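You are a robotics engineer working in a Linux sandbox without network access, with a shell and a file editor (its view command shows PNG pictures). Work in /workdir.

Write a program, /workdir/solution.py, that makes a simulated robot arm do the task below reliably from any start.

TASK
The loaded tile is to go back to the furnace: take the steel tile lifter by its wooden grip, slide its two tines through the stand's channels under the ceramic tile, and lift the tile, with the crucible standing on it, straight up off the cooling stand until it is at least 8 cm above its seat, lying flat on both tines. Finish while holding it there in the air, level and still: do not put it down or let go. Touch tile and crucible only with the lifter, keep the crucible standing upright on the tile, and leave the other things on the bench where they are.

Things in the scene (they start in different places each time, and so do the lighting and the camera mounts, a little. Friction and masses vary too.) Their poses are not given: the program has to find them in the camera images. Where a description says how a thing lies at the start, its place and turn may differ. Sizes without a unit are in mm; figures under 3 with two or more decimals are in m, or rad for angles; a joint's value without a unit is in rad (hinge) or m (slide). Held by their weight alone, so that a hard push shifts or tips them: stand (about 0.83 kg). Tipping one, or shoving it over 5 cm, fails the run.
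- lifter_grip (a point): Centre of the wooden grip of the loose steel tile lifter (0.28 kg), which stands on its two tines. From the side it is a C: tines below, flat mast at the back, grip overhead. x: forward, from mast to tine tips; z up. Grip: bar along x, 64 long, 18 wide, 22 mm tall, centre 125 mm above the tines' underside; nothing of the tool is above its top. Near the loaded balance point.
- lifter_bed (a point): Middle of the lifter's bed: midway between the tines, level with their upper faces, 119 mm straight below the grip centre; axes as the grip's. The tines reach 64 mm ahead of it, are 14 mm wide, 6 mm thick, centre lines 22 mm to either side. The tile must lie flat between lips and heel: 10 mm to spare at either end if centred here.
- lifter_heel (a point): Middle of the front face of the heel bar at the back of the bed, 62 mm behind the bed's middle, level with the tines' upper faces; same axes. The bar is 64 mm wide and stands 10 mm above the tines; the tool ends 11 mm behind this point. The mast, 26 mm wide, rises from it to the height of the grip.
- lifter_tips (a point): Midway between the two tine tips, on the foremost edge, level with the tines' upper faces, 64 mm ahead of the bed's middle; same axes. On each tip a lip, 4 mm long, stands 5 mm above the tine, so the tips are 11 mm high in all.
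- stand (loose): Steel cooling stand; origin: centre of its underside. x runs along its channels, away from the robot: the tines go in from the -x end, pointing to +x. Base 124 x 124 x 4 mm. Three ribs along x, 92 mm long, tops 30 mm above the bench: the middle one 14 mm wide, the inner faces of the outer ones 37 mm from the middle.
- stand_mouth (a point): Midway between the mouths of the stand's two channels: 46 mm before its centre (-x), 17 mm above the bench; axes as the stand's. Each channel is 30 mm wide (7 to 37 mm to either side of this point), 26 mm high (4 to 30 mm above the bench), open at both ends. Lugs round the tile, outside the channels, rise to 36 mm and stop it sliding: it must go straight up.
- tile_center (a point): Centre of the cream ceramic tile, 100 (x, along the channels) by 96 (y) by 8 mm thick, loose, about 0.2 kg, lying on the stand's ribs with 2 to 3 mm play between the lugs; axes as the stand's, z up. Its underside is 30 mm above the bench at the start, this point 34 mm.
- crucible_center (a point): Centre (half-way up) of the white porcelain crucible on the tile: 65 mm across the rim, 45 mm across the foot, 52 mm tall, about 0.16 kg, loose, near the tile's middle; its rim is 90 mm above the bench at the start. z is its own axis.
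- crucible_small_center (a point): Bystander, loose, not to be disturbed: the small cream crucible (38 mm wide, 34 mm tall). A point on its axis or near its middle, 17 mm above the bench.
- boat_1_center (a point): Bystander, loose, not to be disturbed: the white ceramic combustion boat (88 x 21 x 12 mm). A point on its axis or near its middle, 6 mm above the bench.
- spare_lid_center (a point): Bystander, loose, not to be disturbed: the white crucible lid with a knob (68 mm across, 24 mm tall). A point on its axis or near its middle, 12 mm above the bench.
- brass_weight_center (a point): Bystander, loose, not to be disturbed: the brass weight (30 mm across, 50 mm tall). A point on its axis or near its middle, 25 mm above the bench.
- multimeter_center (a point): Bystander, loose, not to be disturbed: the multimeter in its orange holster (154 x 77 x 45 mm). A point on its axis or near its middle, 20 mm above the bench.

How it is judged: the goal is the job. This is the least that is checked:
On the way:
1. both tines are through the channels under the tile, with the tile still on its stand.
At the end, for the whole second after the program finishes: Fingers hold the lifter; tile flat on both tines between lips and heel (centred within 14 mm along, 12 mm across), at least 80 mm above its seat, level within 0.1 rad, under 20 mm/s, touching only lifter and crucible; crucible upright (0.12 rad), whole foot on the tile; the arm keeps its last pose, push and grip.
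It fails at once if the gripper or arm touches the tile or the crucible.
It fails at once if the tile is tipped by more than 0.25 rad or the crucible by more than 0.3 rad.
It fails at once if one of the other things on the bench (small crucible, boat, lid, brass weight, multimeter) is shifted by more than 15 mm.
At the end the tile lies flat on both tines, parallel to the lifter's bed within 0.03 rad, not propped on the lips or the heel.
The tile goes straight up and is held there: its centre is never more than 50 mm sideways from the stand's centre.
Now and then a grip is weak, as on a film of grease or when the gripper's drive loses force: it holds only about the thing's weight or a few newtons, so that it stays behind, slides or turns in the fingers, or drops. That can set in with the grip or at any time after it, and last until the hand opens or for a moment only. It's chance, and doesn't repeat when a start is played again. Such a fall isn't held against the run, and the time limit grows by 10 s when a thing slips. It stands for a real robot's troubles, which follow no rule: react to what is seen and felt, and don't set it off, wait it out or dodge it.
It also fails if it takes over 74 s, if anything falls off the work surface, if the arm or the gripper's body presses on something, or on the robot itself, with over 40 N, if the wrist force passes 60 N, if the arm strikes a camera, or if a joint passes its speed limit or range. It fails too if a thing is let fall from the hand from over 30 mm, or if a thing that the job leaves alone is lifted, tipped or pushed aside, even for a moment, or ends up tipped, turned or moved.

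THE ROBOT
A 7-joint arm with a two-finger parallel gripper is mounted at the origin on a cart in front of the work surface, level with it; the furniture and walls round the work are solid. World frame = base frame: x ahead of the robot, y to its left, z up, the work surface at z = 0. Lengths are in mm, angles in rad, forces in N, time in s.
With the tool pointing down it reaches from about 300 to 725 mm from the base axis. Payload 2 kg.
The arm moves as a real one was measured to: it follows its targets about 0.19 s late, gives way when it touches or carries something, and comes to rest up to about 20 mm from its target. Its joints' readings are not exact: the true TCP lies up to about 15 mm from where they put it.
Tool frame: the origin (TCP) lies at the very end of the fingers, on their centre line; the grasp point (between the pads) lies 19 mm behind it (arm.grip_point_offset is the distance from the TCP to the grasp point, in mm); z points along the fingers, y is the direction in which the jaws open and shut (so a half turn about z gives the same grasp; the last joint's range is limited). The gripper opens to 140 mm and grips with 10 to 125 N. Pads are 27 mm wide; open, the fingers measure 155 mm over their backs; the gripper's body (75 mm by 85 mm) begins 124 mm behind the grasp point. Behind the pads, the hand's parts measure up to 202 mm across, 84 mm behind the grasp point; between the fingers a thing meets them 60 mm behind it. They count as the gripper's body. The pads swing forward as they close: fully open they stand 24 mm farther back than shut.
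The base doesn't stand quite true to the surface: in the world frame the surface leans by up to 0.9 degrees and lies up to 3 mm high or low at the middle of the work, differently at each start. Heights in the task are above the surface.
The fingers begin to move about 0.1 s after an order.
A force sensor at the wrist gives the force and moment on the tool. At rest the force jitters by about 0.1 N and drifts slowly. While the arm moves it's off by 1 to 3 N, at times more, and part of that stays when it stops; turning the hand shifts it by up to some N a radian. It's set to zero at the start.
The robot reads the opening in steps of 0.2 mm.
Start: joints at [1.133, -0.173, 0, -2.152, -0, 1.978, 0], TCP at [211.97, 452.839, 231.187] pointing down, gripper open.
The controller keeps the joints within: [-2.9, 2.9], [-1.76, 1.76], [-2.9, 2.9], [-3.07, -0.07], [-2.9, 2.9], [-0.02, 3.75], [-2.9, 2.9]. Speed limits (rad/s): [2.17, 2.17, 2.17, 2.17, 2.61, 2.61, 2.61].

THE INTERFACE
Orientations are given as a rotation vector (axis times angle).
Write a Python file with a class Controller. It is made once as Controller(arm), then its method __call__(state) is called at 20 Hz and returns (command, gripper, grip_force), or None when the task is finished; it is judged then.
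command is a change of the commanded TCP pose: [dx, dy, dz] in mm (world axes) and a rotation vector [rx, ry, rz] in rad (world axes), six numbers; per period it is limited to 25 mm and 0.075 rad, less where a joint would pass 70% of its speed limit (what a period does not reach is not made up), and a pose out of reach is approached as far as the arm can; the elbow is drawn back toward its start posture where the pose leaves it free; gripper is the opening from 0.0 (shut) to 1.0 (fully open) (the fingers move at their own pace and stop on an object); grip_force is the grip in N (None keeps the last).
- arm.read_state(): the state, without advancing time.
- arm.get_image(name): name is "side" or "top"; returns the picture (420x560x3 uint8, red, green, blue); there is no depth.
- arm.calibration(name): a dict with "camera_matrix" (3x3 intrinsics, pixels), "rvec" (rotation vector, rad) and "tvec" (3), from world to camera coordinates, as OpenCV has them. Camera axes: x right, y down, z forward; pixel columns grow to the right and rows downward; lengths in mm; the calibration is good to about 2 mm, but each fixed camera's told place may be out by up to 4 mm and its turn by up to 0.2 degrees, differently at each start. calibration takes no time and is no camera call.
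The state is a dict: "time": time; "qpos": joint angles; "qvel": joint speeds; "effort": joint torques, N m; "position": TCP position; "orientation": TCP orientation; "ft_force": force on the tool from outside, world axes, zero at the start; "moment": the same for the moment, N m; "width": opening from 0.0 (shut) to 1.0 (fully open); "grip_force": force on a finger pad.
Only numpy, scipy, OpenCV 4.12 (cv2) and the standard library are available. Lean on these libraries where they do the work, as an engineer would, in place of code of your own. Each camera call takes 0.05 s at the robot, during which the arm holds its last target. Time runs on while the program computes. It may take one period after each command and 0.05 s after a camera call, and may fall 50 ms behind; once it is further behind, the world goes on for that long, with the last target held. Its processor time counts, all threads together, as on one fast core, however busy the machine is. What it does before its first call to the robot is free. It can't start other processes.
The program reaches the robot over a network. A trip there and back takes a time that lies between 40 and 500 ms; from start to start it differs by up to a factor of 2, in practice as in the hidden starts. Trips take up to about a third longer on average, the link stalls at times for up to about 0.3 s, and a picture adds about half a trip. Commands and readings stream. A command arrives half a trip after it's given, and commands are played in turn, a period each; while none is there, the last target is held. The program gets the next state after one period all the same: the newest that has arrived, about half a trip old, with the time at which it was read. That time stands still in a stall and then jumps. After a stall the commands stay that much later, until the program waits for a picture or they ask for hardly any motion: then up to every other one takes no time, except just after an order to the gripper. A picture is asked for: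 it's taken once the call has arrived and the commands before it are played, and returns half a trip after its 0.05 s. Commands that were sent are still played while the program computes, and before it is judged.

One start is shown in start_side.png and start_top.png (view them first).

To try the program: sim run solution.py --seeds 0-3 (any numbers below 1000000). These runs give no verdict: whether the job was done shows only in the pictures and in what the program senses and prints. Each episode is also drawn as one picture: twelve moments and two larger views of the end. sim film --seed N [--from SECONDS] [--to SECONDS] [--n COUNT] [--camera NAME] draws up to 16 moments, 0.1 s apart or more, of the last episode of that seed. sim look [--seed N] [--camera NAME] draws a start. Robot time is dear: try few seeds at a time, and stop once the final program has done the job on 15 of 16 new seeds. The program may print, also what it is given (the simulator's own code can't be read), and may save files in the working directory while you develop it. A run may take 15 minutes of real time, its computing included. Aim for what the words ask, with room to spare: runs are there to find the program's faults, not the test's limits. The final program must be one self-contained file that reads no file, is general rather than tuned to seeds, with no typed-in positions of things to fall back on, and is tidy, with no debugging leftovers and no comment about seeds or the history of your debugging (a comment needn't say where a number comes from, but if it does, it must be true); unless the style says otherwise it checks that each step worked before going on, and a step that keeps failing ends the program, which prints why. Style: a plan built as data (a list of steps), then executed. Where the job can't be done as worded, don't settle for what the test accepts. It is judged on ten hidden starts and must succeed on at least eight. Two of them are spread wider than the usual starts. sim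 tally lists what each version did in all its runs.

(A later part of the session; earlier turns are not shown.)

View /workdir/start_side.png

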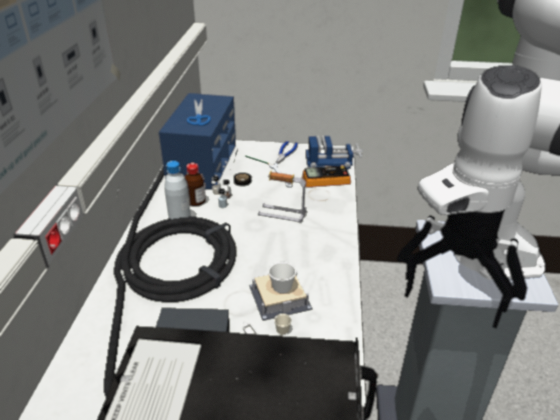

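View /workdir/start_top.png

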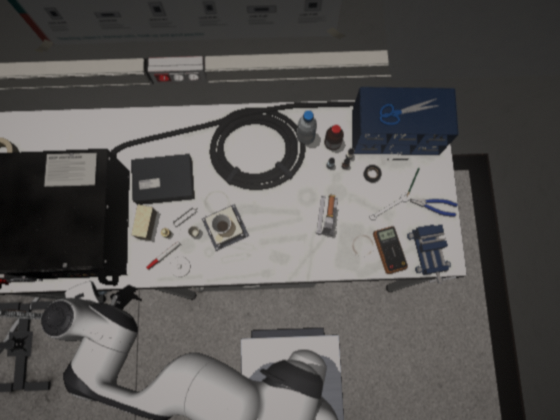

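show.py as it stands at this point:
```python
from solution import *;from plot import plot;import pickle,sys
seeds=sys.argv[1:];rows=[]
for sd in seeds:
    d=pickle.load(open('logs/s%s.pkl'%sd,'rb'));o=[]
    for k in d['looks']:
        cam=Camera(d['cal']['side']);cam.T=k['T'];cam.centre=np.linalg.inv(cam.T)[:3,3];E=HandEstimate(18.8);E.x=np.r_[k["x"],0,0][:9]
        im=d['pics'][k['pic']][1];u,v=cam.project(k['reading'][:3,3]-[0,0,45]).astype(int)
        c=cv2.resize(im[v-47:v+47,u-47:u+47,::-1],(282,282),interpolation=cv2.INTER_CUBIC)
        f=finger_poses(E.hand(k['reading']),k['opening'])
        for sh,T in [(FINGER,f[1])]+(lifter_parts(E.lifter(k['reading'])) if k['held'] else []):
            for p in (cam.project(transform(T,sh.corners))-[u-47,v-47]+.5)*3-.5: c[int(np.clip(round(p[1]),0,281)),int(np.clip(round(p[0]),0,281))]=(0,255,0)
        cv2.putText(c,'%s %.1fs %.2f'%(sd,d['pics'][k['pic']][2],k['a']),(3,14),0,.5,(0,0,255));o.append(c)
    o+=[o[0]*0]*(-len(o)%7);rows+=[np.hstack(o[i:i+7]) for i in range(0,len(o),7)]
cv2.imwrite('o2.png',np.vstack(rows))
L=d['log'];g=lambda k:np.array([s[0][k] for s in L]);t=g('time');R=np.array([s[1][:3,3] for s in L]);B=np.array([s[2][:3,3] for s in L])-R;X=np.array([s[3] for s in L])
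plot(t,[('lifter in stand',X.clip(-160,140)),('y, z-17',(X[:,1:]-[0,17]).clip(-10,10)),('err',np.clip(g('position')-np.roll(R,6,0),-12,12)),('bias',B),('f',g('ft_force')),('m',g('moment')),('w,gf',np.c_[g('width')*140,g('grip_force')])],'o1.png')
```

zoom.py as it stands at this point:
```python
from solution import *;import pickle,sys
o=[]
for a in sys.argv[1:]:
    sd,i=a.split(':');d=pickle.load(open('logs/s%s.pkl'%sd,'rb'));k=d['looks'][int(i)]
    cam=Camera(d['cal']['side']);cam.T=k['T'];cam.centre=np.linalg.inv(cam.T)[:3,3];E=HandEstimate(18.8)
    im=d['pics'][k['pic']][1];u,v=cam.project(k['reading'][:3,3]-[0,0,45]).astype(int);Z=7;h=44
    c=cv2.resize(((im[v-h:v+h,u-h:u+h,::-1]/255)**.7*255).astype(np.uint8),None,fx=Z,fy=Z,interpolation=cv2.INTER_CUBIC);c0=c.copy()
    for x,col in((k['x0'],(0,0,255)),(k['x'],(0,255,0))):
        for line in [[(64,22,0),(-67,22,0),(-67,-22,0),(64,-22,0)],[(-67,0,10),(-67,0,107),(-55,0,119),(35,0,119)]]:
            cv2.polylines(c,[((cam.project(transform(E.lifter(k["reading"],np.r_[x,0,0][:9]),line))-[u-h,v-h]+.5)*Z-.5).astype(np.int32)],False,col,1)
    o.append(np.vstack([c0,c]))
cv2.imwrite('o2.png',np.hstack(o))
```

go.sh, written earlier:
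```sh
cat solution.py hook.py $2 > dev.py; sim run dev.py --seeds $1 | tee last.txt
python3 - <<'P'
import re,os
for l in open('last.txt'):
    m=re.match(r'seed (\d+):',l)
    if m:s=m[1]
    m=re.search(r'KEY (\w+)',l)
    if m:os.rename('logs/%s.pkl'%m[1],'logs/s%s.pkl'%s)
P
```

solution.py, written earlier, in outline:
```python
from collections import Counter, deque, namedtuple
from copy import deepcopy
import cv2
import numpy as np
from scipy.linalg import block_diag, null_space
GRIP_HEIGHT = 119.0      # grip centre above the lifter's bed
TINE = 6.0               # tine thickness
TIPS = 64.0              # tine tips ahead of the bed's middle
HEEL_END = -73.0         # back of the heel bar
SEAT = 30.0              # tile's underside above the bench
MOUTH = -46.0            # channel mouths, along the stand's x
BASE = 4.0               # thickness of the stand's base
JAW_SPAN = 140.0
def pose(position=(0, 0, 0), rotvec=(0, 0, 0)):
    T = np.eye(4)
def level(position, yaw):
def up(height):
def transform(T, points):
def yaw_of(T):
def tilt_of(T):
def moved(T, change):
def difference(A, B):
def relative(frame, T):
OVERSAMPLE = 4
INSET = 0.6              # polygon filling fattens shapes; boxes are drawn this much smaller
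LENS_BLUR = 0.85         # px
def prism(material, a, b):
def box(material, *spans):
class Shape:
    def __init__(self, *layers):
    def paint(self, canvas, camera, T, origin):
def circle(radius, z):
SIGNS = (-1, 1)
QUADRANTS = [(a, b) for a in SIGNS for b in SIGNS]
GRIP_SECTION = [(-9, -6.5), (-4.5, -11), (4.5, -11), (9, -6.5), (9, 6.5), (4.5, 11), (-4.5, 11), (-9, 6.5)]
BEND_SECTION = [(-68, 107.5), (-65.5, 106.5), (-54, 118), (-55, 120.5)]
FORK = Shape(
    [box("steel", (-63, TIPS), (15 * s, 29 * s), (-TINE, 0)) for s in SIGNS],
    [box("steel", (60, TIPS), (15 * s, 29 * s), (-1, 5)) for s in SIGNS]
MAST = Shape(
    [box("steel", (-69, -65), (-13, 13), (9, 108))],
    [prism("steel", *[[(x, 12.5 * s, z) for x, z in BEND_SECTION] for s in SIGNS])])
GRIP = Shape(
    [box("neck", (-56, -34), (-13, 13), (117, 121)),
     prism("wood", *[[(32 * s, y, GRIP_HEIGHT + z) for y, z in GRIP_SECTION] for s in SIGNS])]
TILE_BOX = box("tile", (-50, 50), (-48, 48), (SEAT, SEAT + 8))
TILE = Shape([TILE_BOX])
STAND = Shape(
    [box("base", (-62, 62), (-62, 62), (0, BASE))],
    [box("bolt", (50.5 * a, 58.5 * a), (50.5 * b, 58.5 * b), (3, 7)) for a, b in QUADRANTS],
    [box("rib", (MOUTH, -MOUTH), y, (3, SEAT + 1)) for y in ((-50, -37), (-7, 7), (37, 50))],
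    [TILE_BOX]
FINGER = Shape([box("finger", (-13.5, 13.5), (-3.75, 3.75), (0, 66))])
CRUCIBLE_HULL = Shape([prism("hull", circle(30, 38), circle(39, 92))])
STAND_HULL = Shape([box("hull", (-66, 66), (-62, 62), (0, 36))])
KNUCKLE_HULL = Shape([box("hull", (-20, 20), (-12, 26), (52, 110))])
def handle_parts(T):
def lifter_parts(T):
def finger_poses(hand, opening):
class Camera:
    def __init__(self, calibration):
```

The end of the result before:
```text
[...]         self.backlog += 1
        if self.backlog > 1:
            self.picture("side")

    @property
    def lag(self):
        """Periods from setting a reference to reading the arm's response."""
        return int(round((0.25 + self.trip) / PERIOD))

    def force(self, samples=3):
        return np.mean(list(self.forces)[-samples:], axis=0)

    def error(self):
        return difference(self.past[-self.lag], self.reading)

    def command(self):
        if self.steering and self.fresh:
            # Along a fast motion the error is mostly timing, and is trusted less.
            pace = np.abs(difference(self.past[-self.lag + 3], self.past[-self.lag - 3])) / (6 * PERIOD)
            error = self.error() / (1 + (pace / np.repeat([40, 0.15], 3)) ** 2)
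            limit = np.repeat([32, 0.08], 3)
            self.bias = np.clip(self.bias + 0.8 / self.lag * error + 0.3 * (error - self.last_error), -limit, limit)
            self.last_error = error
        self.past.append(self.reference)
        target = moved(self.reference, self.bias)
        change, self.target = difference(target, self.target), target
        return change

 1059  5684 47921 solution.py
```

```bash
cd /workdir; md5sum solution.py; sim run solution.py --seeds 1000-1003; sim run solution.py --seeds 1004-1007
```

```text
055d44fa4aa45606f6dbddbe8348cdd6  solution.py
seed 1000: ran (34.6 s, 1.81 s of it while the program computed)
  peaks (forces smoothed over 0.04 s; joint_speed as a share of its limit): {'wrist_N': 6.88, 'joint_speed': 0.2}
  printed:
    Tile 106 mm above its seat, tilted 0.010 rad, +0.6 mm along and +0.8 mm across the bed; load 3.5 N.
    33.2 s: done, holding the tile above its stand.
seed 1001: ran (35.38 s, 1.61 s of it while the program computed)
  peaks (forces smoothed over 0.04 s; joint_speed as a share of its limit): {'wrist_N': 7.4, 'joint_speed': 0.3}
  printed:
    Tile 108 mm above its seat, tilted 0.001 rad, +1.7 mm along and +1.0 mm across the bed; load 4.2 N.
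    34.0 s: done, holding the tile above its stand.
seed 1002: ran (32.35 s, 1.65 s of it while the program computed)
  peaks (forces smoothed over 0.04 s; joint_speed as a share of its limit): {'wrist_N': 6.93, 'joint_speed': 0.25}
  printed:
    Tile 106 mm above its seat, tilted 0.010 rad, -1.5 mm along and +2.8 mm across the bed; load 3.8 N.
    31.0 s: done, holding the tile above its stand.
seed 1003: ran (37.02 s, 1.85 s of it while the program computed)
  peaks (forces smoothed over 0.04 s; joint_speed as a share of its limit): {'wrist_N': 6.57, 'joint_speed': 0.33}
  printed:
    Tile 105 mm above its seat, tilted 0.007 rad, +1.0 mm along and +2.8 mm across the bed; load 3.1 N.
    35.6 s: done, holding the tile above its stand.
seed 1000 drawn, picture: /workdir/pics/film_41_1000.png
seed 1001 drawn, picture: /workdir/pics/film_41_1001.png
seed 1002 drawn, picture: /workdir/pics/film_41_1002.png
seed 1003 drawn, picture: /workdir/pics/film_41_1003.png
4 run
seed 1004: ran (35.54 s, 1.68 s of it while the program computed)
  peaks (forces smoothed over 0.04 s; joint_speed as a share of its limit): {'wrist_N': 6.98, 'joint_speed': 0.28}
  printed:
    Tile 105 mm above its seat, tilted 0.003 rad, -1.7 mm along and +2.3 mm across the bed; load 3.7 N.
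    34.1 s: done, holding the tile above its stand.
seed 1005: ran (35.76 s, 2.23 s of it while the program computed)
  peaks (forces smoothed over 0.04 s; joint_speed as a share of its limit): {'wrist_N': 7.09, 'joint_speed': 0.25}
  printed:
    Tile 106 mm above its seat, tilted 0.005 rad, +1.0 mm along and +4.8 mm across the bed; load 3.7 N.
    34.4 s: done, holding the tile above its stand.
seed 1006: ran (35.16 s, 1.64 s of it while the program computed)
  peaks (forces smoothed over 0.04 s; joint_speed as a share of its limit): {'wrist_N': 7.04, 'joint_speed': 0.17}
  printed:
    Tile 108 mm above its seat, tilted 0.003 rad, -0.3 mm along and +3.0 mm across the bed; load 3.9 N.
    33.8 s: done, holding the tile above its stand.
seed 1007: ran (34.13 s, 2.18 s of it while the program computed)
  peaks (forces smoothed over 0.04 s; joint_speed as a share of its limit): {'wrist_N': 6.58, 'joint_speed': 0.2}
  printed:
    Tile 106 mm above its seat, tilted 0.017 rad, -1.8 mm along and -1.7 mm across the bed; load 3.4 N.
    32.8 s: done, holding the tile above its stand.
seed 1004 drawn, picture: /workdir/pics/film_45_1004.png
seed 1005 drawn, picture: /workdir/pics/film_45_1005.png
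seed 1006 drawn, picture: /workdir/pics/film_45_1006.png
seed 1007 drawn, picture: /workdir/pics/film_45_1007.png
4 run
```

```bash
cd /workdir; sim run solution.py --seeds 1008-1011 | grep -v -E "drawn|printed"; sim run solution.py --seeds 1012-1015| grep -v -E "drawn|printed"
```

View /workdir/pics/film_45_1005.png

```text
seed 1008: ran (35.31 s, 1.72 s of it while the program computed)
  peaks (forces smoothed over 0.04 s; joint_speed as a share of its limit): {'wrist_N': 7.19, 'joint_speed': 0.21}
    Tile 106 mm above its seat, tilted 0.011 rad, +1.4 mm along and +0.4 mm across the bed; load 4.0 N.
    33.9 s: done, holding the tile above its stand.
seed 1009: ran (37.38 s, 1.7 s of it while the program computed)
  peaks (forces smoothed over 0.04 s; joint_speed as a share of its limit): {'wrist_N': 6.79, 'joint_speed': 0.33}
    Tile 105 mm above its seat, tilted 0.003 rad, +1.1 mm along and +6.1 mm across the bed; load 3.5 N.
    36.0 s: done, holding the tile above its stand.
seed 1010: ran (38.48 s, 1.72 s of it while the program computed)
  peaks (forces smoothed over 0.04 s; joint_speed as a share of its limit): {'wrist_N': 7.15, 'joint_speed': 0.24}
    33.4 s: confirm failed: the tile is not seen lying on the bed.
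    35.4 s: confirm failed: the tile is not seen lying on the bed.
    37.0 s: confirm failed: the tile is not seen lying on the bed.
    Giving up: confirm keeps failing.
seed 1011: ran (34.39 s, 1.81 s of it while the program computed)
  peaks (forces smoothed over 0.04 s; joint_speed as a share of its limit): {'wrist_N': 6.6, 'joint_speed': 0.16}
    Tile 107 mm above its seat, tilted 0.003 rad, -0.0 mm along and +0.6 mm across the bed; load 3.1 N.
    33.0 s: done, holding the tile above its stand.
4 run
seed 1012: ran (36.85 s, 1.7 s of it while the program computed)
  peaks (forces smoothed over 0.04 s; joint_speed as a share of its limit): {'wrist_N': 6.83, 'joint_speed': 0.34}
    Tile 107 mm above its seat, tilted 0.006 rad, -1.3 mm along and -2.7 mm across the bed; load 3.3 N.
    35.5 s: done, holding the tile above its stand.
seed 1013: ran (35.07 s, 1.48 s of it while the program computed)
  peaks (forces smoothed over 0.04 s; joint_speed as a share of its limit): {'wrist_N': 6.66, 'joint_speed': 0.31}
    Tile 105 mm above its seat, tilted 0.006 rad, -0.2 mm along and +4.0 mm across the bed; load 3.5 N.
    33.7 s: done, holding the tile above its stand.
seed 1014: ran (35.92 s, 1.66 s of it while the program computed)
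  peaks (forces smoothed over 0.04 s; joint_speed as a share of its limit): {'wrist_N': 6.71, 'joint_speed': 0.23}
    Tile 105 mm above its seat, tilted 0.001 rad, +0.8 mm along and +0.9 mm across the bed; load 3.2 N.
    34.5 s: done, holding the tile above its stand.
seed 1015: ran (33.73 s, 1.82 s of it while the program computed)
  peaks (forces smoothed over 0.04 s; joint_speed as a share of its limit): {'wrist_N': 7.39, 'joint_speed': 0.22}
    Tile 105 mm above its seat, tilted 0.004 rad, +2.6 mm along and +1.8 mm across the bed; load 4.2 N.
    32.3 s: done, holding the tile above its stand.
4 run
```

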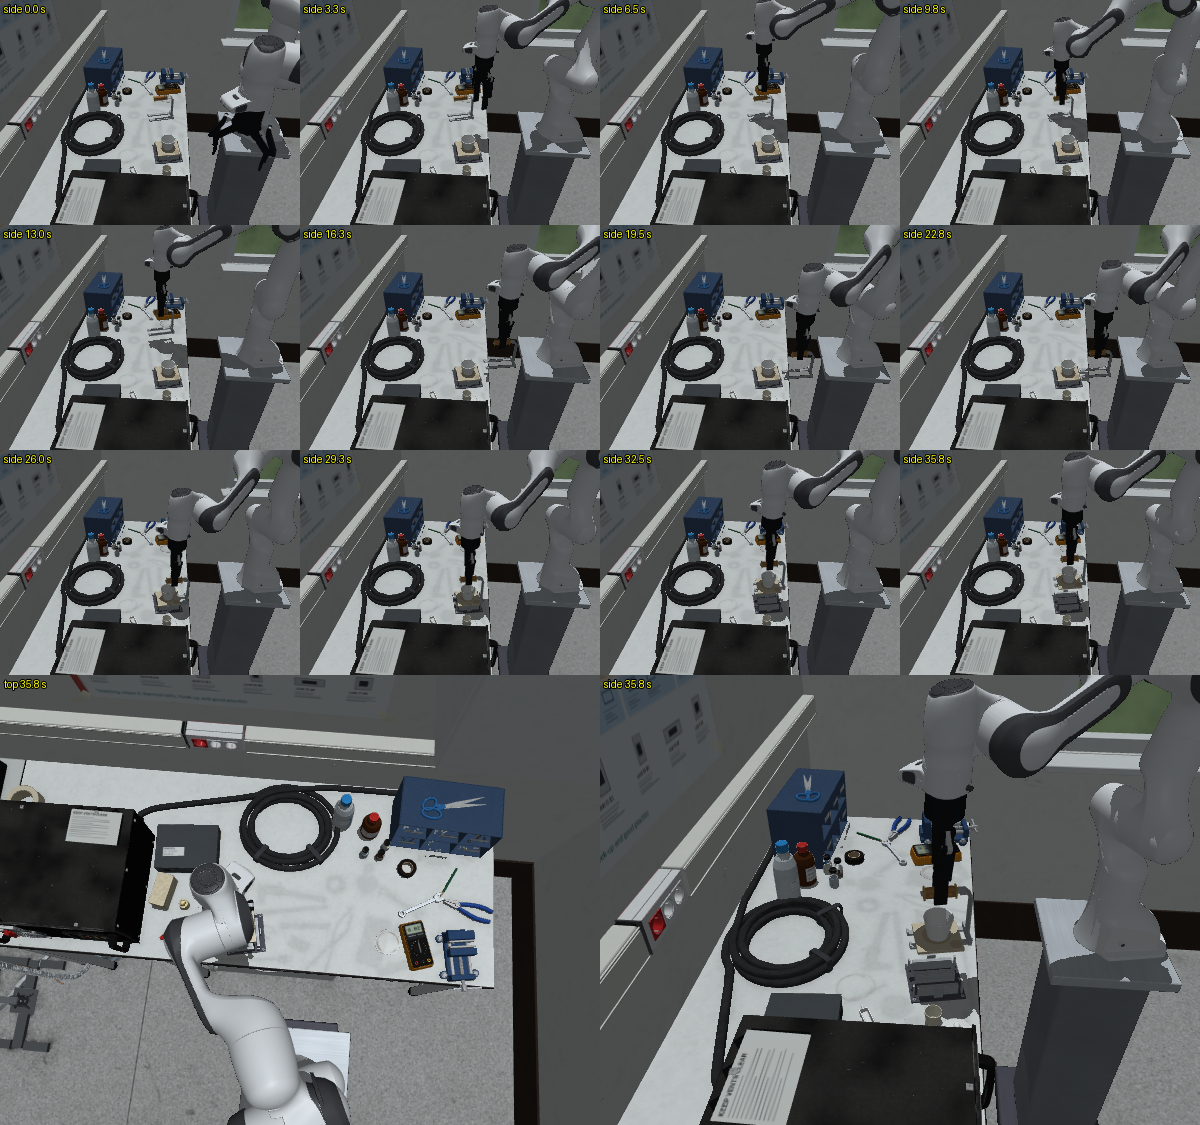

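```bash
cd /workdir; python3 - <<'E'
import cv2,glob,numpy as np
o=[]
for s in range(1000,1016):
    a=cv2.imread(glob.glob('pics/film_*_%d.png'%s)[-1])[675:,600:]
    c=cv2.resize(a[60:380,190:430],None,fx=1.0,fy=1.0,interpolation=cv2.INTER_CUBIC);cv2.putText(c,str(s),(3,16),0,.6,(0,255,255));o.append(c)
cv2.imwrite('o3.png',np.vstack([np.hstack(o[:8]),np.hstack(o[8:])]))
E
bash go.sh 1010 | cut -c1-150; python3 show.py 1010; python3 zoom.py 1010:3 1010:-1
```

View /workdir/o3.png

View /workdir/o2.png

```text
seed 1010: ran (38.82 s, 1.98 s of it while the program computed)
  peaks (forces smoothed over 0.04 s; joint_speed as a share of its limit): {'wrist_N': 7.15, 'joint_speed': 0.24}
  printed:
    KEY ee1a2eca
      0.4 survey      L [-231.8  697.6  131.7] err [0. 0. 0.] w 0.0 x [ 0.   0.   0.   0.   0.  18.8  0.   0.   1.1] ag 0.00
      5.6 reach       L [ 79.9 424.3  85.5] err [ 1.4  0.8 -1. ] w -0.2 x [-6.2  0.1 -1.   0.4  0.  18.8  0.   0.   1.3] ag 0.99
      7.4 straddle    L [ 85.1 420.9   9.1] err [0.9 0.1 1.7] w 0.2 x [-6.2  0.1 -1.   0.4  0.  18.8  0.   0.   1.3] ag 0.99
      8.9 grip        L [ 86.4 423.2   7.4] err [-0. -0. -0.] w -3.5 x [-6.2  0.1 -1.   0.4 -0.9 18.  -1.1  0.   1.3] ag 0.99
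     11.3 pick_up     L [ 86.7 422.8  80.7] err [ 0.8  0.4 -0.1] w 2.5 x [-7.4 -1.  -2.4  0.6 -0.9 22.7 -1.   0.2  1.3] ag 0.96
     16.3 carry       L [-137.5   -0.7   71.9] err [ 2.2 -1.2 -2.1] w 2.5 x [-8.3 -0.1 -4.2  0.6 -1.  22.4 -0.9  0.1  1.3] ag 0.58
     19.6 touch_bench L [-138.3   -2.1    6. ] err [-0. -0.  0.] w -1.0 x [-8.4 -2.3 -5.8  0.7 -1.1 22.3 -1.   0.2  1.3] ag 0.61
     21.8 line_up     L [-137.5   -0.3   16.1] err [ 0.2 -0.1  0.1] w 2.5 x [-8.4 -2.3 -5.8  0.7 -1.1 22.3 -1.   0.2  1.3] ag 0.61
     27.1 insert      L [ 1.9  1.3 16.6] err [ 1.7  1.  -0.3] w 2.5 x [-8.4 -2.1 -6.1  0.7 -1.1 22.6 -0.9  0.2  1.3] ag 0.81
     30.3 take_load   L [-2.2  0.7 38.2] err [-2.   0.2 -0.7] w 6.5 x [-8.2 -2.  -6.3  0.7 -1.4 22.7 -1.   0.2  1.3] ag 0.75
     32.8 lift        L [  0.1  -0.6 135.9] err [ 0.2 -0.4  0.9] w 6.2 x [-8.2 -2.  -6.3  0.7 -1.4 22.7 -1.   0.2  1.3] ag 0.75
          tile [-16.   -2.7] 0.51
    33.4 s: confirm failed: the tile is not seen lying on the bed.
     34.4 lift        L [  0.4  -0.4 135.4] err [ 0.5 -0.3  0.4] w 6.4 x [-7.4 -1.8 -6.6  0.7 -1.4 22.7 -1.1  0.2  1.3] ag 0.83
          tile [-16.   -2.6] 0.49
    35.5 s: confirm failed: the tile is not seen lying on the bed.
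     36.5 lift        L [  0.2  -0.1 135.4] err [ 0.2 -0.   0.4] w 6.4 x [-7.3 -1.7 -6.7  0.7 -1.3 22.9 -1.3  0.2  1.3] ag 0.82
          tile [-15.9  -2.5] 0.48
    37.1 s: confirm failed: the tile is not seen lying on the bed.
    Giving up: confirm keeps failing.
    trip 0.100 stand [ 570.2 -185. ]
seed 1010 drawn, picture: /workdir/pics/film_54_1010.png
1 run
```

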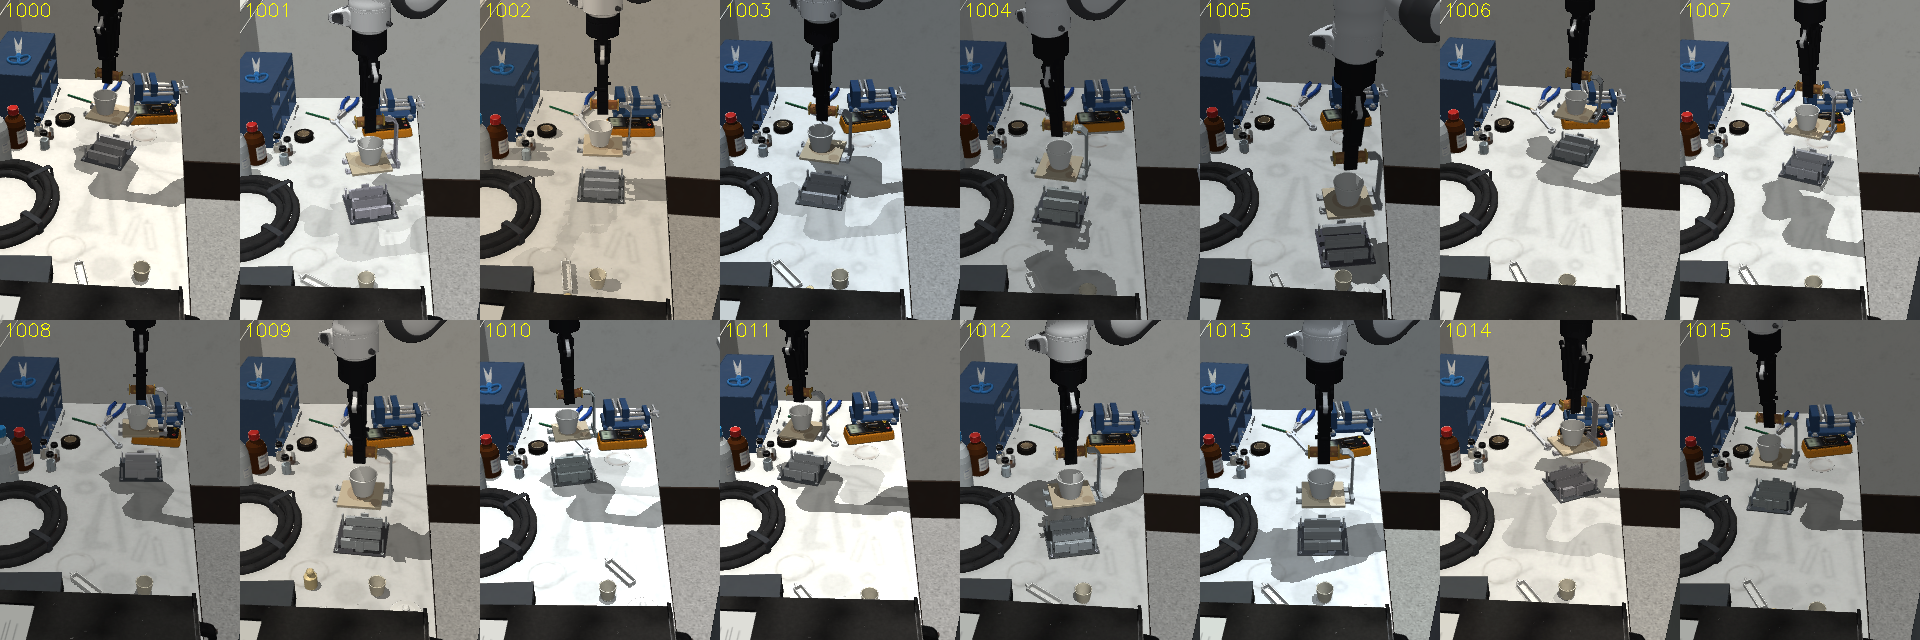

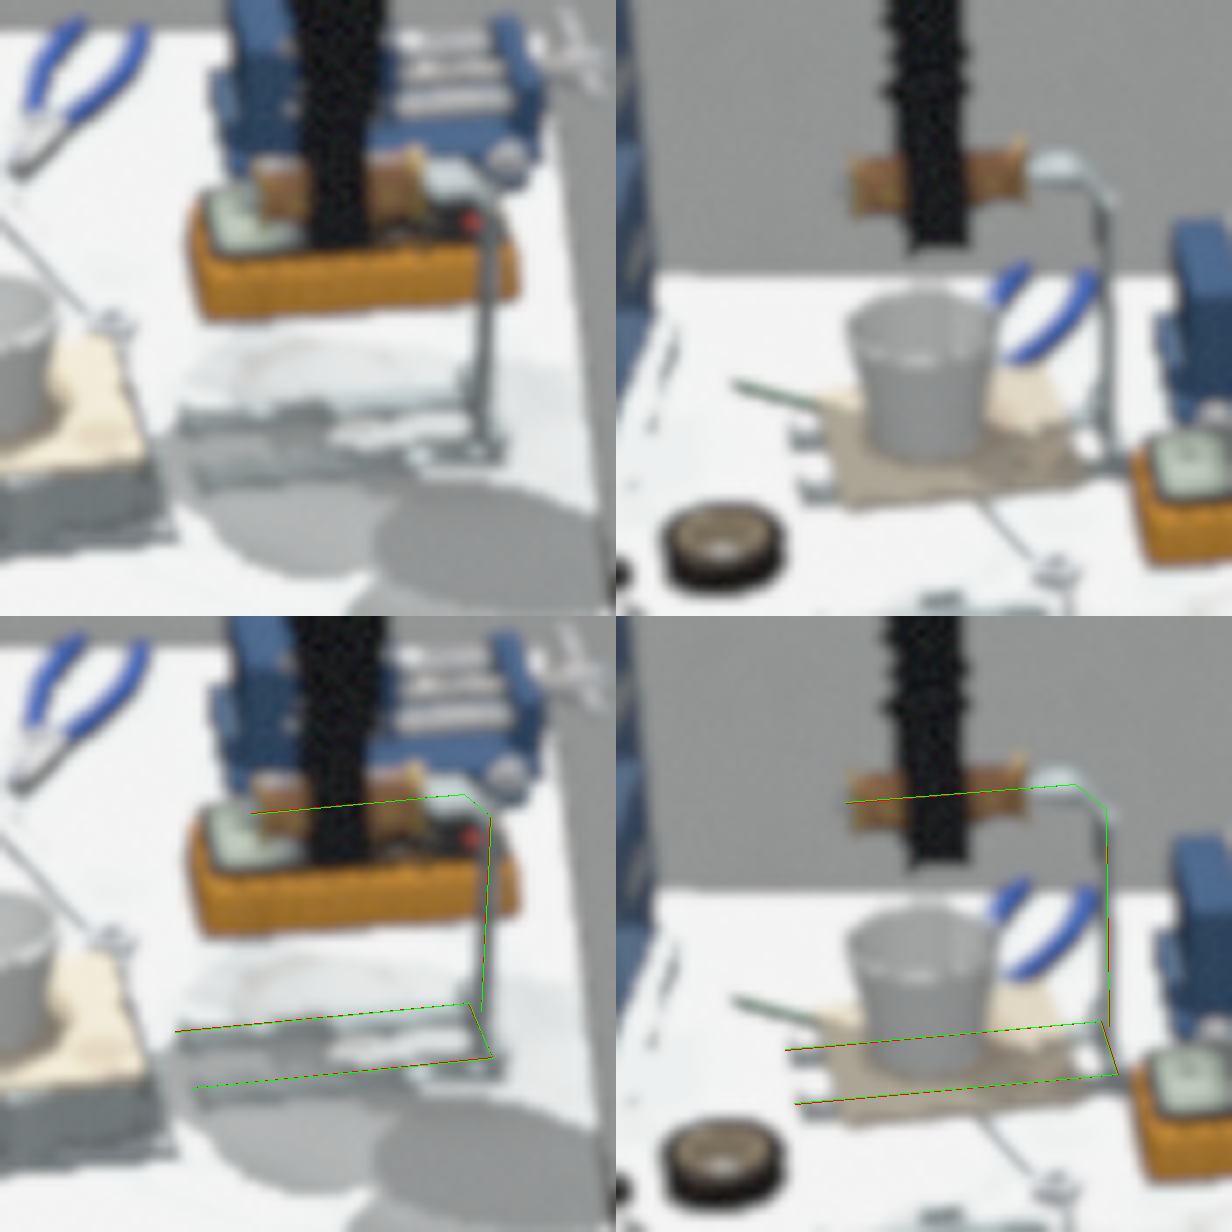

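```bash
cd /workdir; for s in 1005 $(seq 2000 2079); do sim look --seed $s --camera top >/dev/null; done; cat > t7.py <<'E'
from solution import *;import pickle,glob
d=pickle.load(open('data/s0.pkl','rb'));cam=Camera(d['ctop']);R=[]
for s in [1005]+list(range(2000,2080)):
    im=cv2.imread('pics/look_%d.png'%s)[...,::-1].copy();S=search_stand({'top':cam},{'top':im})
    xs=np.arange(-66,-330,-1.);uv=cam.project(transform(S,np.c_[xs,0*xs,0*xs])).astype(np.float32)
    p=cv2.remap(im.astype(np.float32).mean(2),uv[None],None,cv2.INTER_LINEAR)[0];b=np.percentile(im[150:260,200:380].mean(2),70)
    ok=np.flatnonzero(p>.85*b);R.append((s,S[0,3],S[1,3],np.degrees(yaw_of(S)),-xs[ok[-1]] if len(ok) else 0))
R=np.array(R);np.set_printoptions(precision=0,suppress=True);print(R[0]);print(R[R[:,4].argsort()][:8]);print(R.min(0),R.max(0))
E
python3 t7.py
```

```text
[ WARN:0@0.316] global loadsave.cpp:275 findDecoder imread_('pics/look_1005.png'): can't open/read file: check file path/integrity
Traceback (most recent call last):
  File "/workdir/t7.py", line 4, in <module>
    im=cv2.imread('pics/look_%d.png'%s)[...,::-1].copy();S=search_stand({'top':cam},{'top':im})
       ~~~~~~~~~~~~~~~~~~~~~~~~~~~~~~~~^^^^^^^^^^
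TypeError: 'NoneType' object is not subscriptable
```

```bash
cd /workdir; ls pics | grep look | sort -V | sed -n '1,5p;$p'; ls pics | grep -c look; sed -i "s/im=cv2.imread('pics\/look_%d.png'%s)/im=cv2.imread('pics\/look_%d.png'%(3 if s==1005 else s-1996))/" t7.py; python3 t7.py
```

```text
look_1.png
look_2.png
look_3.png
look_4.png
look_5.png
look_83.png
83
[1005.  441.  209.    7.  329.]
[[2036.  519.  -82.  -11.    0.]
 [2050.  453.  155.  -11.  106.]
 [2023.  468.  224.    1.  110.]
 [2008.  453. -142.  -22.  129.]
 [2003.  462. -157.   18.  133.]
 [2034.  456. -103.  -22.  139.]
 [2063.  459. -160.  -22.  140.]
 [2045.  477.  -97.   18.  142.]]
[1005.  441. -184.  -34.    0.] [2079.  621.  251.   29.  329.]
```

```bash
cd /workdir; python3 - <<'E'
import cv2,numpy as np
cv2.imwrite('o3.png',np.hstack([cv2.resize(cv2.imread('pics/look_%d.png'%i)[170:310,160:300],None,fx=4.5,fy=4.5,interpolation=cv2.INTER_CUBIC) for i in(3,54,27)]))
E
```

View /workdir/o3.png

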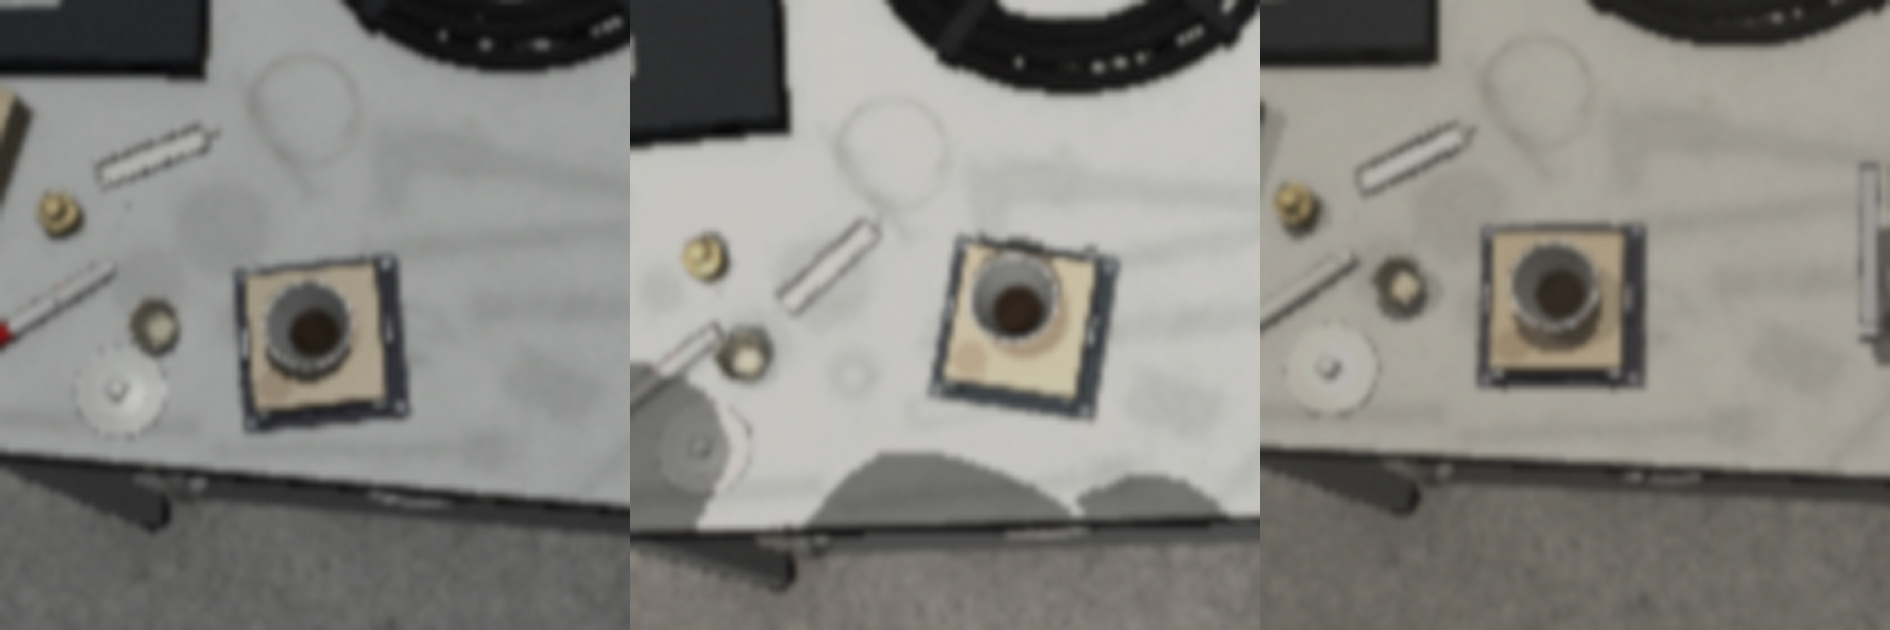

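```bash
cd /workdir; cat > i4.py <<'E'

_C2=Controller
class Controller(_C2):
    fired=None;k=0
    def __call__(s,st):
        st=dict(st);real=st['grip_force']
        if s.fired is not None and st['time']-s.fired<1.2: st['grip_force']=88
        out=_C2.__call__(s,st)
        if out is None: return None
        t=s.task
        if s.fired is None and t.parked is not None and real>50 and t.bed()[2]>60 and abs(t.bed()[1])<60: s.fired=st['time']; print('INJECT',st['time'])
        if s.fired is not None and s.k<2: s.k+=1; return out[0],18.0/140,out[2]
        return out
E
cat > i5.py <<'E'

AIM_BIAS=12.
_b=Task.back_out
def back_out(t):
    global AIM_BIAS
    AIM_BIAS=-1.;S=t.stand@pose((0,-12,0)); yield from _b(t); print('backed out; stand moved',difference(t.stand@pose((0,1,0)),S)*[1,1,1,57,57,57])
PLAN=[Step(s.action,Remedy([back_out],s.remedy.resume_at)) if s.remedy.actions==[_b] else s for s in PLAN]
E
for a in "16 i4.py" "17 i5.py"; do bash go.sh $a | grep -v -E "KEY|printed" | cut -c1-150; done
```

```text
seed 16: ran (63.66 s, 2.98 s of it while the program computed)
  peaks (forces smoothed over 0.04 s; joint_speed as a share of its limit): {'wrist_N': 6.74, 'joint_speed': 0.22}
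      0.3 survey      L [-390.9  640.6  124.7] err [0. 0. 0.] w 0.0 x [ 0.   0.   0.   0.   0.  18.8  0.   0.   1.1] ag 0.00
      5.9 reach       L [-87.5 205.   80.5] err [ 0.1 -0.  -0. ] w -0.0 x [-4.9  1.2 -3.1 -0.   0.  18.8  0.   0.   1.2] ag 0.99
      8.8 straddle    L [-82.1 203.6   3.4] err [-0.3  0.3 -0.2] w -0.1 x [-4.9  1.2 -3.1 -0.   0.  18.8  0.   0.   1.2] ag 0.99
     10.3 grip        L [-83.6 204.6   3.7] err [-0. -0. -0.] w -1.3 x [-4.9  1.2 -3.1 -0.  -0.7 18.9  1.2  0.   1.2] ag 0.99
     12.5 pick_up     L [-81.3 203.4  74.6] err [ 0.6  1.3 -0. ] w 2.6 x [-4.4 -2.  -6.4 -0.   2.2 23.   1.7  0.7  0.9] ag 0.86
    INJECT 14.4083
     16.0 carry       L [-129.    -3.9   75.6] err [ 3.8 -3.1 -0.9] w 2.5 x [-4.7 -2.2 -6.2  0.   2.4 23.1 -2.4  0.7  0.9] ag 0.62
    18.8 s: touch_bench failed: the lifter has slipped or sits badly in the fingers.
     29.9 survey      L [-395.5  638.1  115.4] err [ 1.3  2.7 -1.7] w 0.1 x [ -4.6  -9.2 -11.8   0.3   2.3  23.   -3.2   0.7   0.8] ag 0.62
     35.3 reach       L [-76.5 213.9  88.9] err [ 0.3 -0.   0.2] w -0.1 x [ -4.5  -9.4 -11.4   0.3   2.2  23.   -3.2   0.7   0.8] ag 0.94
     37.2 straddle    L [-76.5 214.1   8.3] err [-0.4 -0.1 -0. ] w 0.3 x [ -4.5  -9.4 -11.4   0.3   2.2  23.   -3.2   0.7   0.8] ag 0.94
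     38.9 grip        L [-82.2 211.3   4.1] err [-0. -0. -0.] w -2.0 x [ -4.5  -9.5 -11.5   0.3  -0.8  18.4   1.1   0.7   0.8] ag 0.94
     41.3 pick_up     L [-83.  213.3  70.6] err [0.3 1.  0.6] w 3.1 x [ -4.4  -8.8 -11.1   0.3  -1.2  14.    1.2   0.8   0.8] ag 0.87
     44.5 carry       L [-137.7   -3.6   76.2] err [ 1.5 -2.6 -1. ] w 2.9 x [ -5.1  -9.1 -10.    0.4  -1.1  14.    1.4   0.8   0.8] ag 0.62
     48.5 touch_bench L [-137.1    6.5    5.7] err [ 0. -0.  0.] w -1.6 x [-5.1 -2.4 -6.2  0.4 -0.9 14.1  1.5  0.8  0.8] ag 0.64
     50.6 line_up     L [-137.4    0.2   16.3] err [0.6 0.  0.3] w 2.6 x [-5.1 -2.4 -6.2  0.4 -0.9 14.1  1.5  0.8  0.8] ag 0.64
     55.8 insert      L [ 2.9  0.8 16.4] err [ 3.2  0.4 -0.4] w 2.9 x [-5.5 -2.3 -6.4  0.4 -0.9 14.1  1.4  0.8  0.8] ag 0.83
     58.7 take_load   L [-0.2  0.6 38.1] err [-0.   0.2 -0.2] w 6.4 x [-5.8 -2.1 -6.9  0.4 -0.9 13.8  1.3  0.8  0.8] ag 0.79
     61.3 lift        L [  0.5  -0.1 136.9] err [ 0.4 -0.   1.9] w 5.9 x [-5.8 -2.1 -6.9  0.4 -0.9 13.8  1.3  0.8  0.8] ag 0.79
          tile [ 2.6 -1.5] 0.47
    Tile 107 mm above its seat, tilted 0.011 rad, +2.6 mm along and -1.5 mm across the bed; load 3.3 N.
     62.1 confirm     L [  0.8   0.1 136.7] err [-0. -0. -0.] w 6.2 x [-4.9 -1.9 -7.2  0.4 -1.1 13.9  1.3  0.8  0.8] ag 0.83
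    62.1 s: done, holding the tile above its stand.
    trip 0.056 stand [ 609.3 -177.8]
seed 16 drawn, picture: /workdir/pics/film_55_16.png
1 run
seed 17: ran (50.04 s, 2.64 s of it while the program computed)
  peaks (forces smoothed over 0.04 s; joint_speed as a share of its limit): {'wrist_N': 7.16, 'joint_speed': 0.26}
      0.4 survey      L [-311.9  346.3  130.4] err [-0. -0. -0.] w 0.0 x [ 0.   0.   0.   0.   0.  18.8  0.   0.   1.1] ag 0.00
      6.7 reach       L [   1.4 -193.2   78.8] err [ 0.4 -0.4  0.3] w -0.1 x [-8.1  2.  -5.1  0.1  0.  18.8  0.   0.   1.2] ag 0.51
     10.8 straddle    L [   8.8 -194.5    3.5] err [-0.1  0.  -0.1] w 0.0 x [-8.1  2.  -5.1  0.1  0.  18.8  0.   0.   1.2] ag 0.51
     12.3 grip        L [   9.6 -193.4    3.6] err [-0. -0. -0.] w -4.0 x [-8.1  2.  -5.1  0.1 -0.5 18.7 -0.6  0.   1.2] ag 0.51
     14.7 pick_up     L [  12.3 -192.2   73.7] err [0.9 0.3 0.1] w 2.8 x [-7.1  1.5 -4.2  0.4  0.8 17.8  0.1  0.4  1.3] ag 0.76
     18.4 carry       L [-138.3    0.6   76.5] err [0.1 0.6 0.3] w 2.9 x [-7.2  1.2 -4.1  0.5  0.7 17.9 -0.2  0.6  1.3] ag 0.82
     21.8 touch_bench L [-138.3   -1.1    6.3] err [ 0. -0.  0.] w -1.3 x [-8.1 -0.1 -3.8  0.7  0.5 18.2  0.   0.7  1.4] ag 0.75
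     24.0 line_up     L [-137.6    0.2   16.5] err [0.3 0.1 0.5] w 2.8 x [-8.1 -0.1 -3.8  0.7  0.5 18.2  0.   0.7  1.4] ag 0.75
    25.8 s: insert failed: the tines ran into the stand.
    backed out; stand moved [ 2.3 -0.9  0.  -0.  -0.  -1.4]
     30.4 carry       L [-139.     6.2   75.4] err [-0.6  5.1 -0.3] w 2.8 x [-7.8  0.2 -4.3  0.7  0.8 18.4 -0.1  0.8  1.4] ag 0.84
     33.8 touch_bench L [-137.8   -0.5    6.2] err [0. 0. 0.] w -1.7 x [-8.2 -0.2 -4.1  0.8  0.7 18.5 -0.1  0.8  1.4] ag 0.74
     36.0 line_up     L [-137.3   -0.4   16.2] err [ 0.5 -0.6  0.2] w 2.8 x [-8.2 -0.2 -4.1  0.8  0.7 18.5 -0.1  0.8  1.4] ag 0.74
     41.8 insert      L [ 2.4 -1.5 15.4] err [ 2.  -1.4 -1.6] w 2.8 x [-8.2 -0.2 -4.2  0.8  1.  18.6 -0.1  0.8  1.4] ag 0.86
     44.6 take_load   L [-1.1  0.5 39. ] err [-1.   0.3  0.2] w 6.7 x [-8.2  0.  -4.5  0.8  1.  18.7 -0.2  0.8  1.4] ag 0.92
     47.1 lift        L [  0.7   0.5 135.8] err [0.6 0.3 0.8] w 6.7 x [-8.2  0.  -4.5  0.8  1.  18.7 -0.2  0.8  1.4] ag 0.92
          tile [0.4 3.3] 0.68
    Tile 106 mm above its seat, tilted 0.003 rad, +0.4 mm along and +3.3 mm across the bed; load 3.9 N.
     48.5 confirm     L [  1.    0.6 135.7] err [ 0. -0.  0.] w 6.7 x [-7.1  0.2 -4.8  0.9  1.1 19.1 -0.2  0.8  1.4] ag 0.87
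    48.5 s: done, holding the tile above its stand.
    trip 0.089 stand [485.5  66. ]
seed 17 drawn, picture: /workdir/pics/film_56_17.png
1 run
```

```bash
cd /workdir; md5sum solution.py; grep -n -i -E "seed|open\(|pickle|debug" solution.py; mkdir -p dev && mv data logs *.pkl *.txt o?.png go.sh $(ls *.py | grep -v '^solution.py$') dev/; rm -rf __pycache__; ls; sim tally | tail -25
```

```text
055d44fa4aa45606f6dbddbe8348cdd6  solution.py
dev
pics
solution.py
start_side.png
start_top.png
versions 1-2: 21 runs
version 3, ex1.py: 1 runs, on seeds 3; peak wrist force 4 N, highest fall 0 mm, largest shift of a thing to be left alone 0 mm
version 4, dev.py: 1 runs, on seeds 3; peak wrist force 7 N, highest fall 0 mm, largest shift of a thing to be left alone 0 mm
version 5, dev.py: 3 runs, on seeds 0-1,11; peak wrist force 9 N, highest fall 0 mm, largest shift of a thing to be left alone 0 mm
version 6, dev.py: 4 runs, on seeds 12-15; peak wrist force 7 N, highest fall 0 mm, largest shift of a thing to be left alone 0 mm
version 7, dev.py: 4 runs, on seeds 4-7; peak wrist force 7 N, highest fall 0 mm, largest shift of a thing to be left alone 0 mm
version 8, dev.py: 1 runs, on seeds 8; peak wrist force 7 N, highest fall 38 mm, largest shift of a thing to be left alone 0 mm
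version 9, dev.py: 1 runs, on seeds 9; peak wrist force 6 N, highest fall 0 mm, largest shift of a thing to be left alone 0 mm
version 10, dev.py: 1 runs, on seeds 10; peak wrist force 7 N, highest fall 50 mm, largest shift of a thing to be left alone 0 mm
version 11, solution.py as it stands: 16 runs, on seeds 1000-1015; peak wrist force 7 N, highest fall 0 mm, largest shift of a thing to be left alone 0 mm
version 12, dev.py: 1 runs, on seeds 1010; peak wrist force 7 N, highest fall 0 mm, largest shift of a thing to be left alone 0 mm
version 13, dev.py: 1 runs, on seeds 16; peak wrist force 7 N, highest fall 0 mm, largest shift of a thing to be left alone 0 mm
version 14, dev.py: 1 runs, on seeds 17; peak wrist force 7 N, highest fall 0 mm, largest shift of a thing to be left alone 0 mm
```

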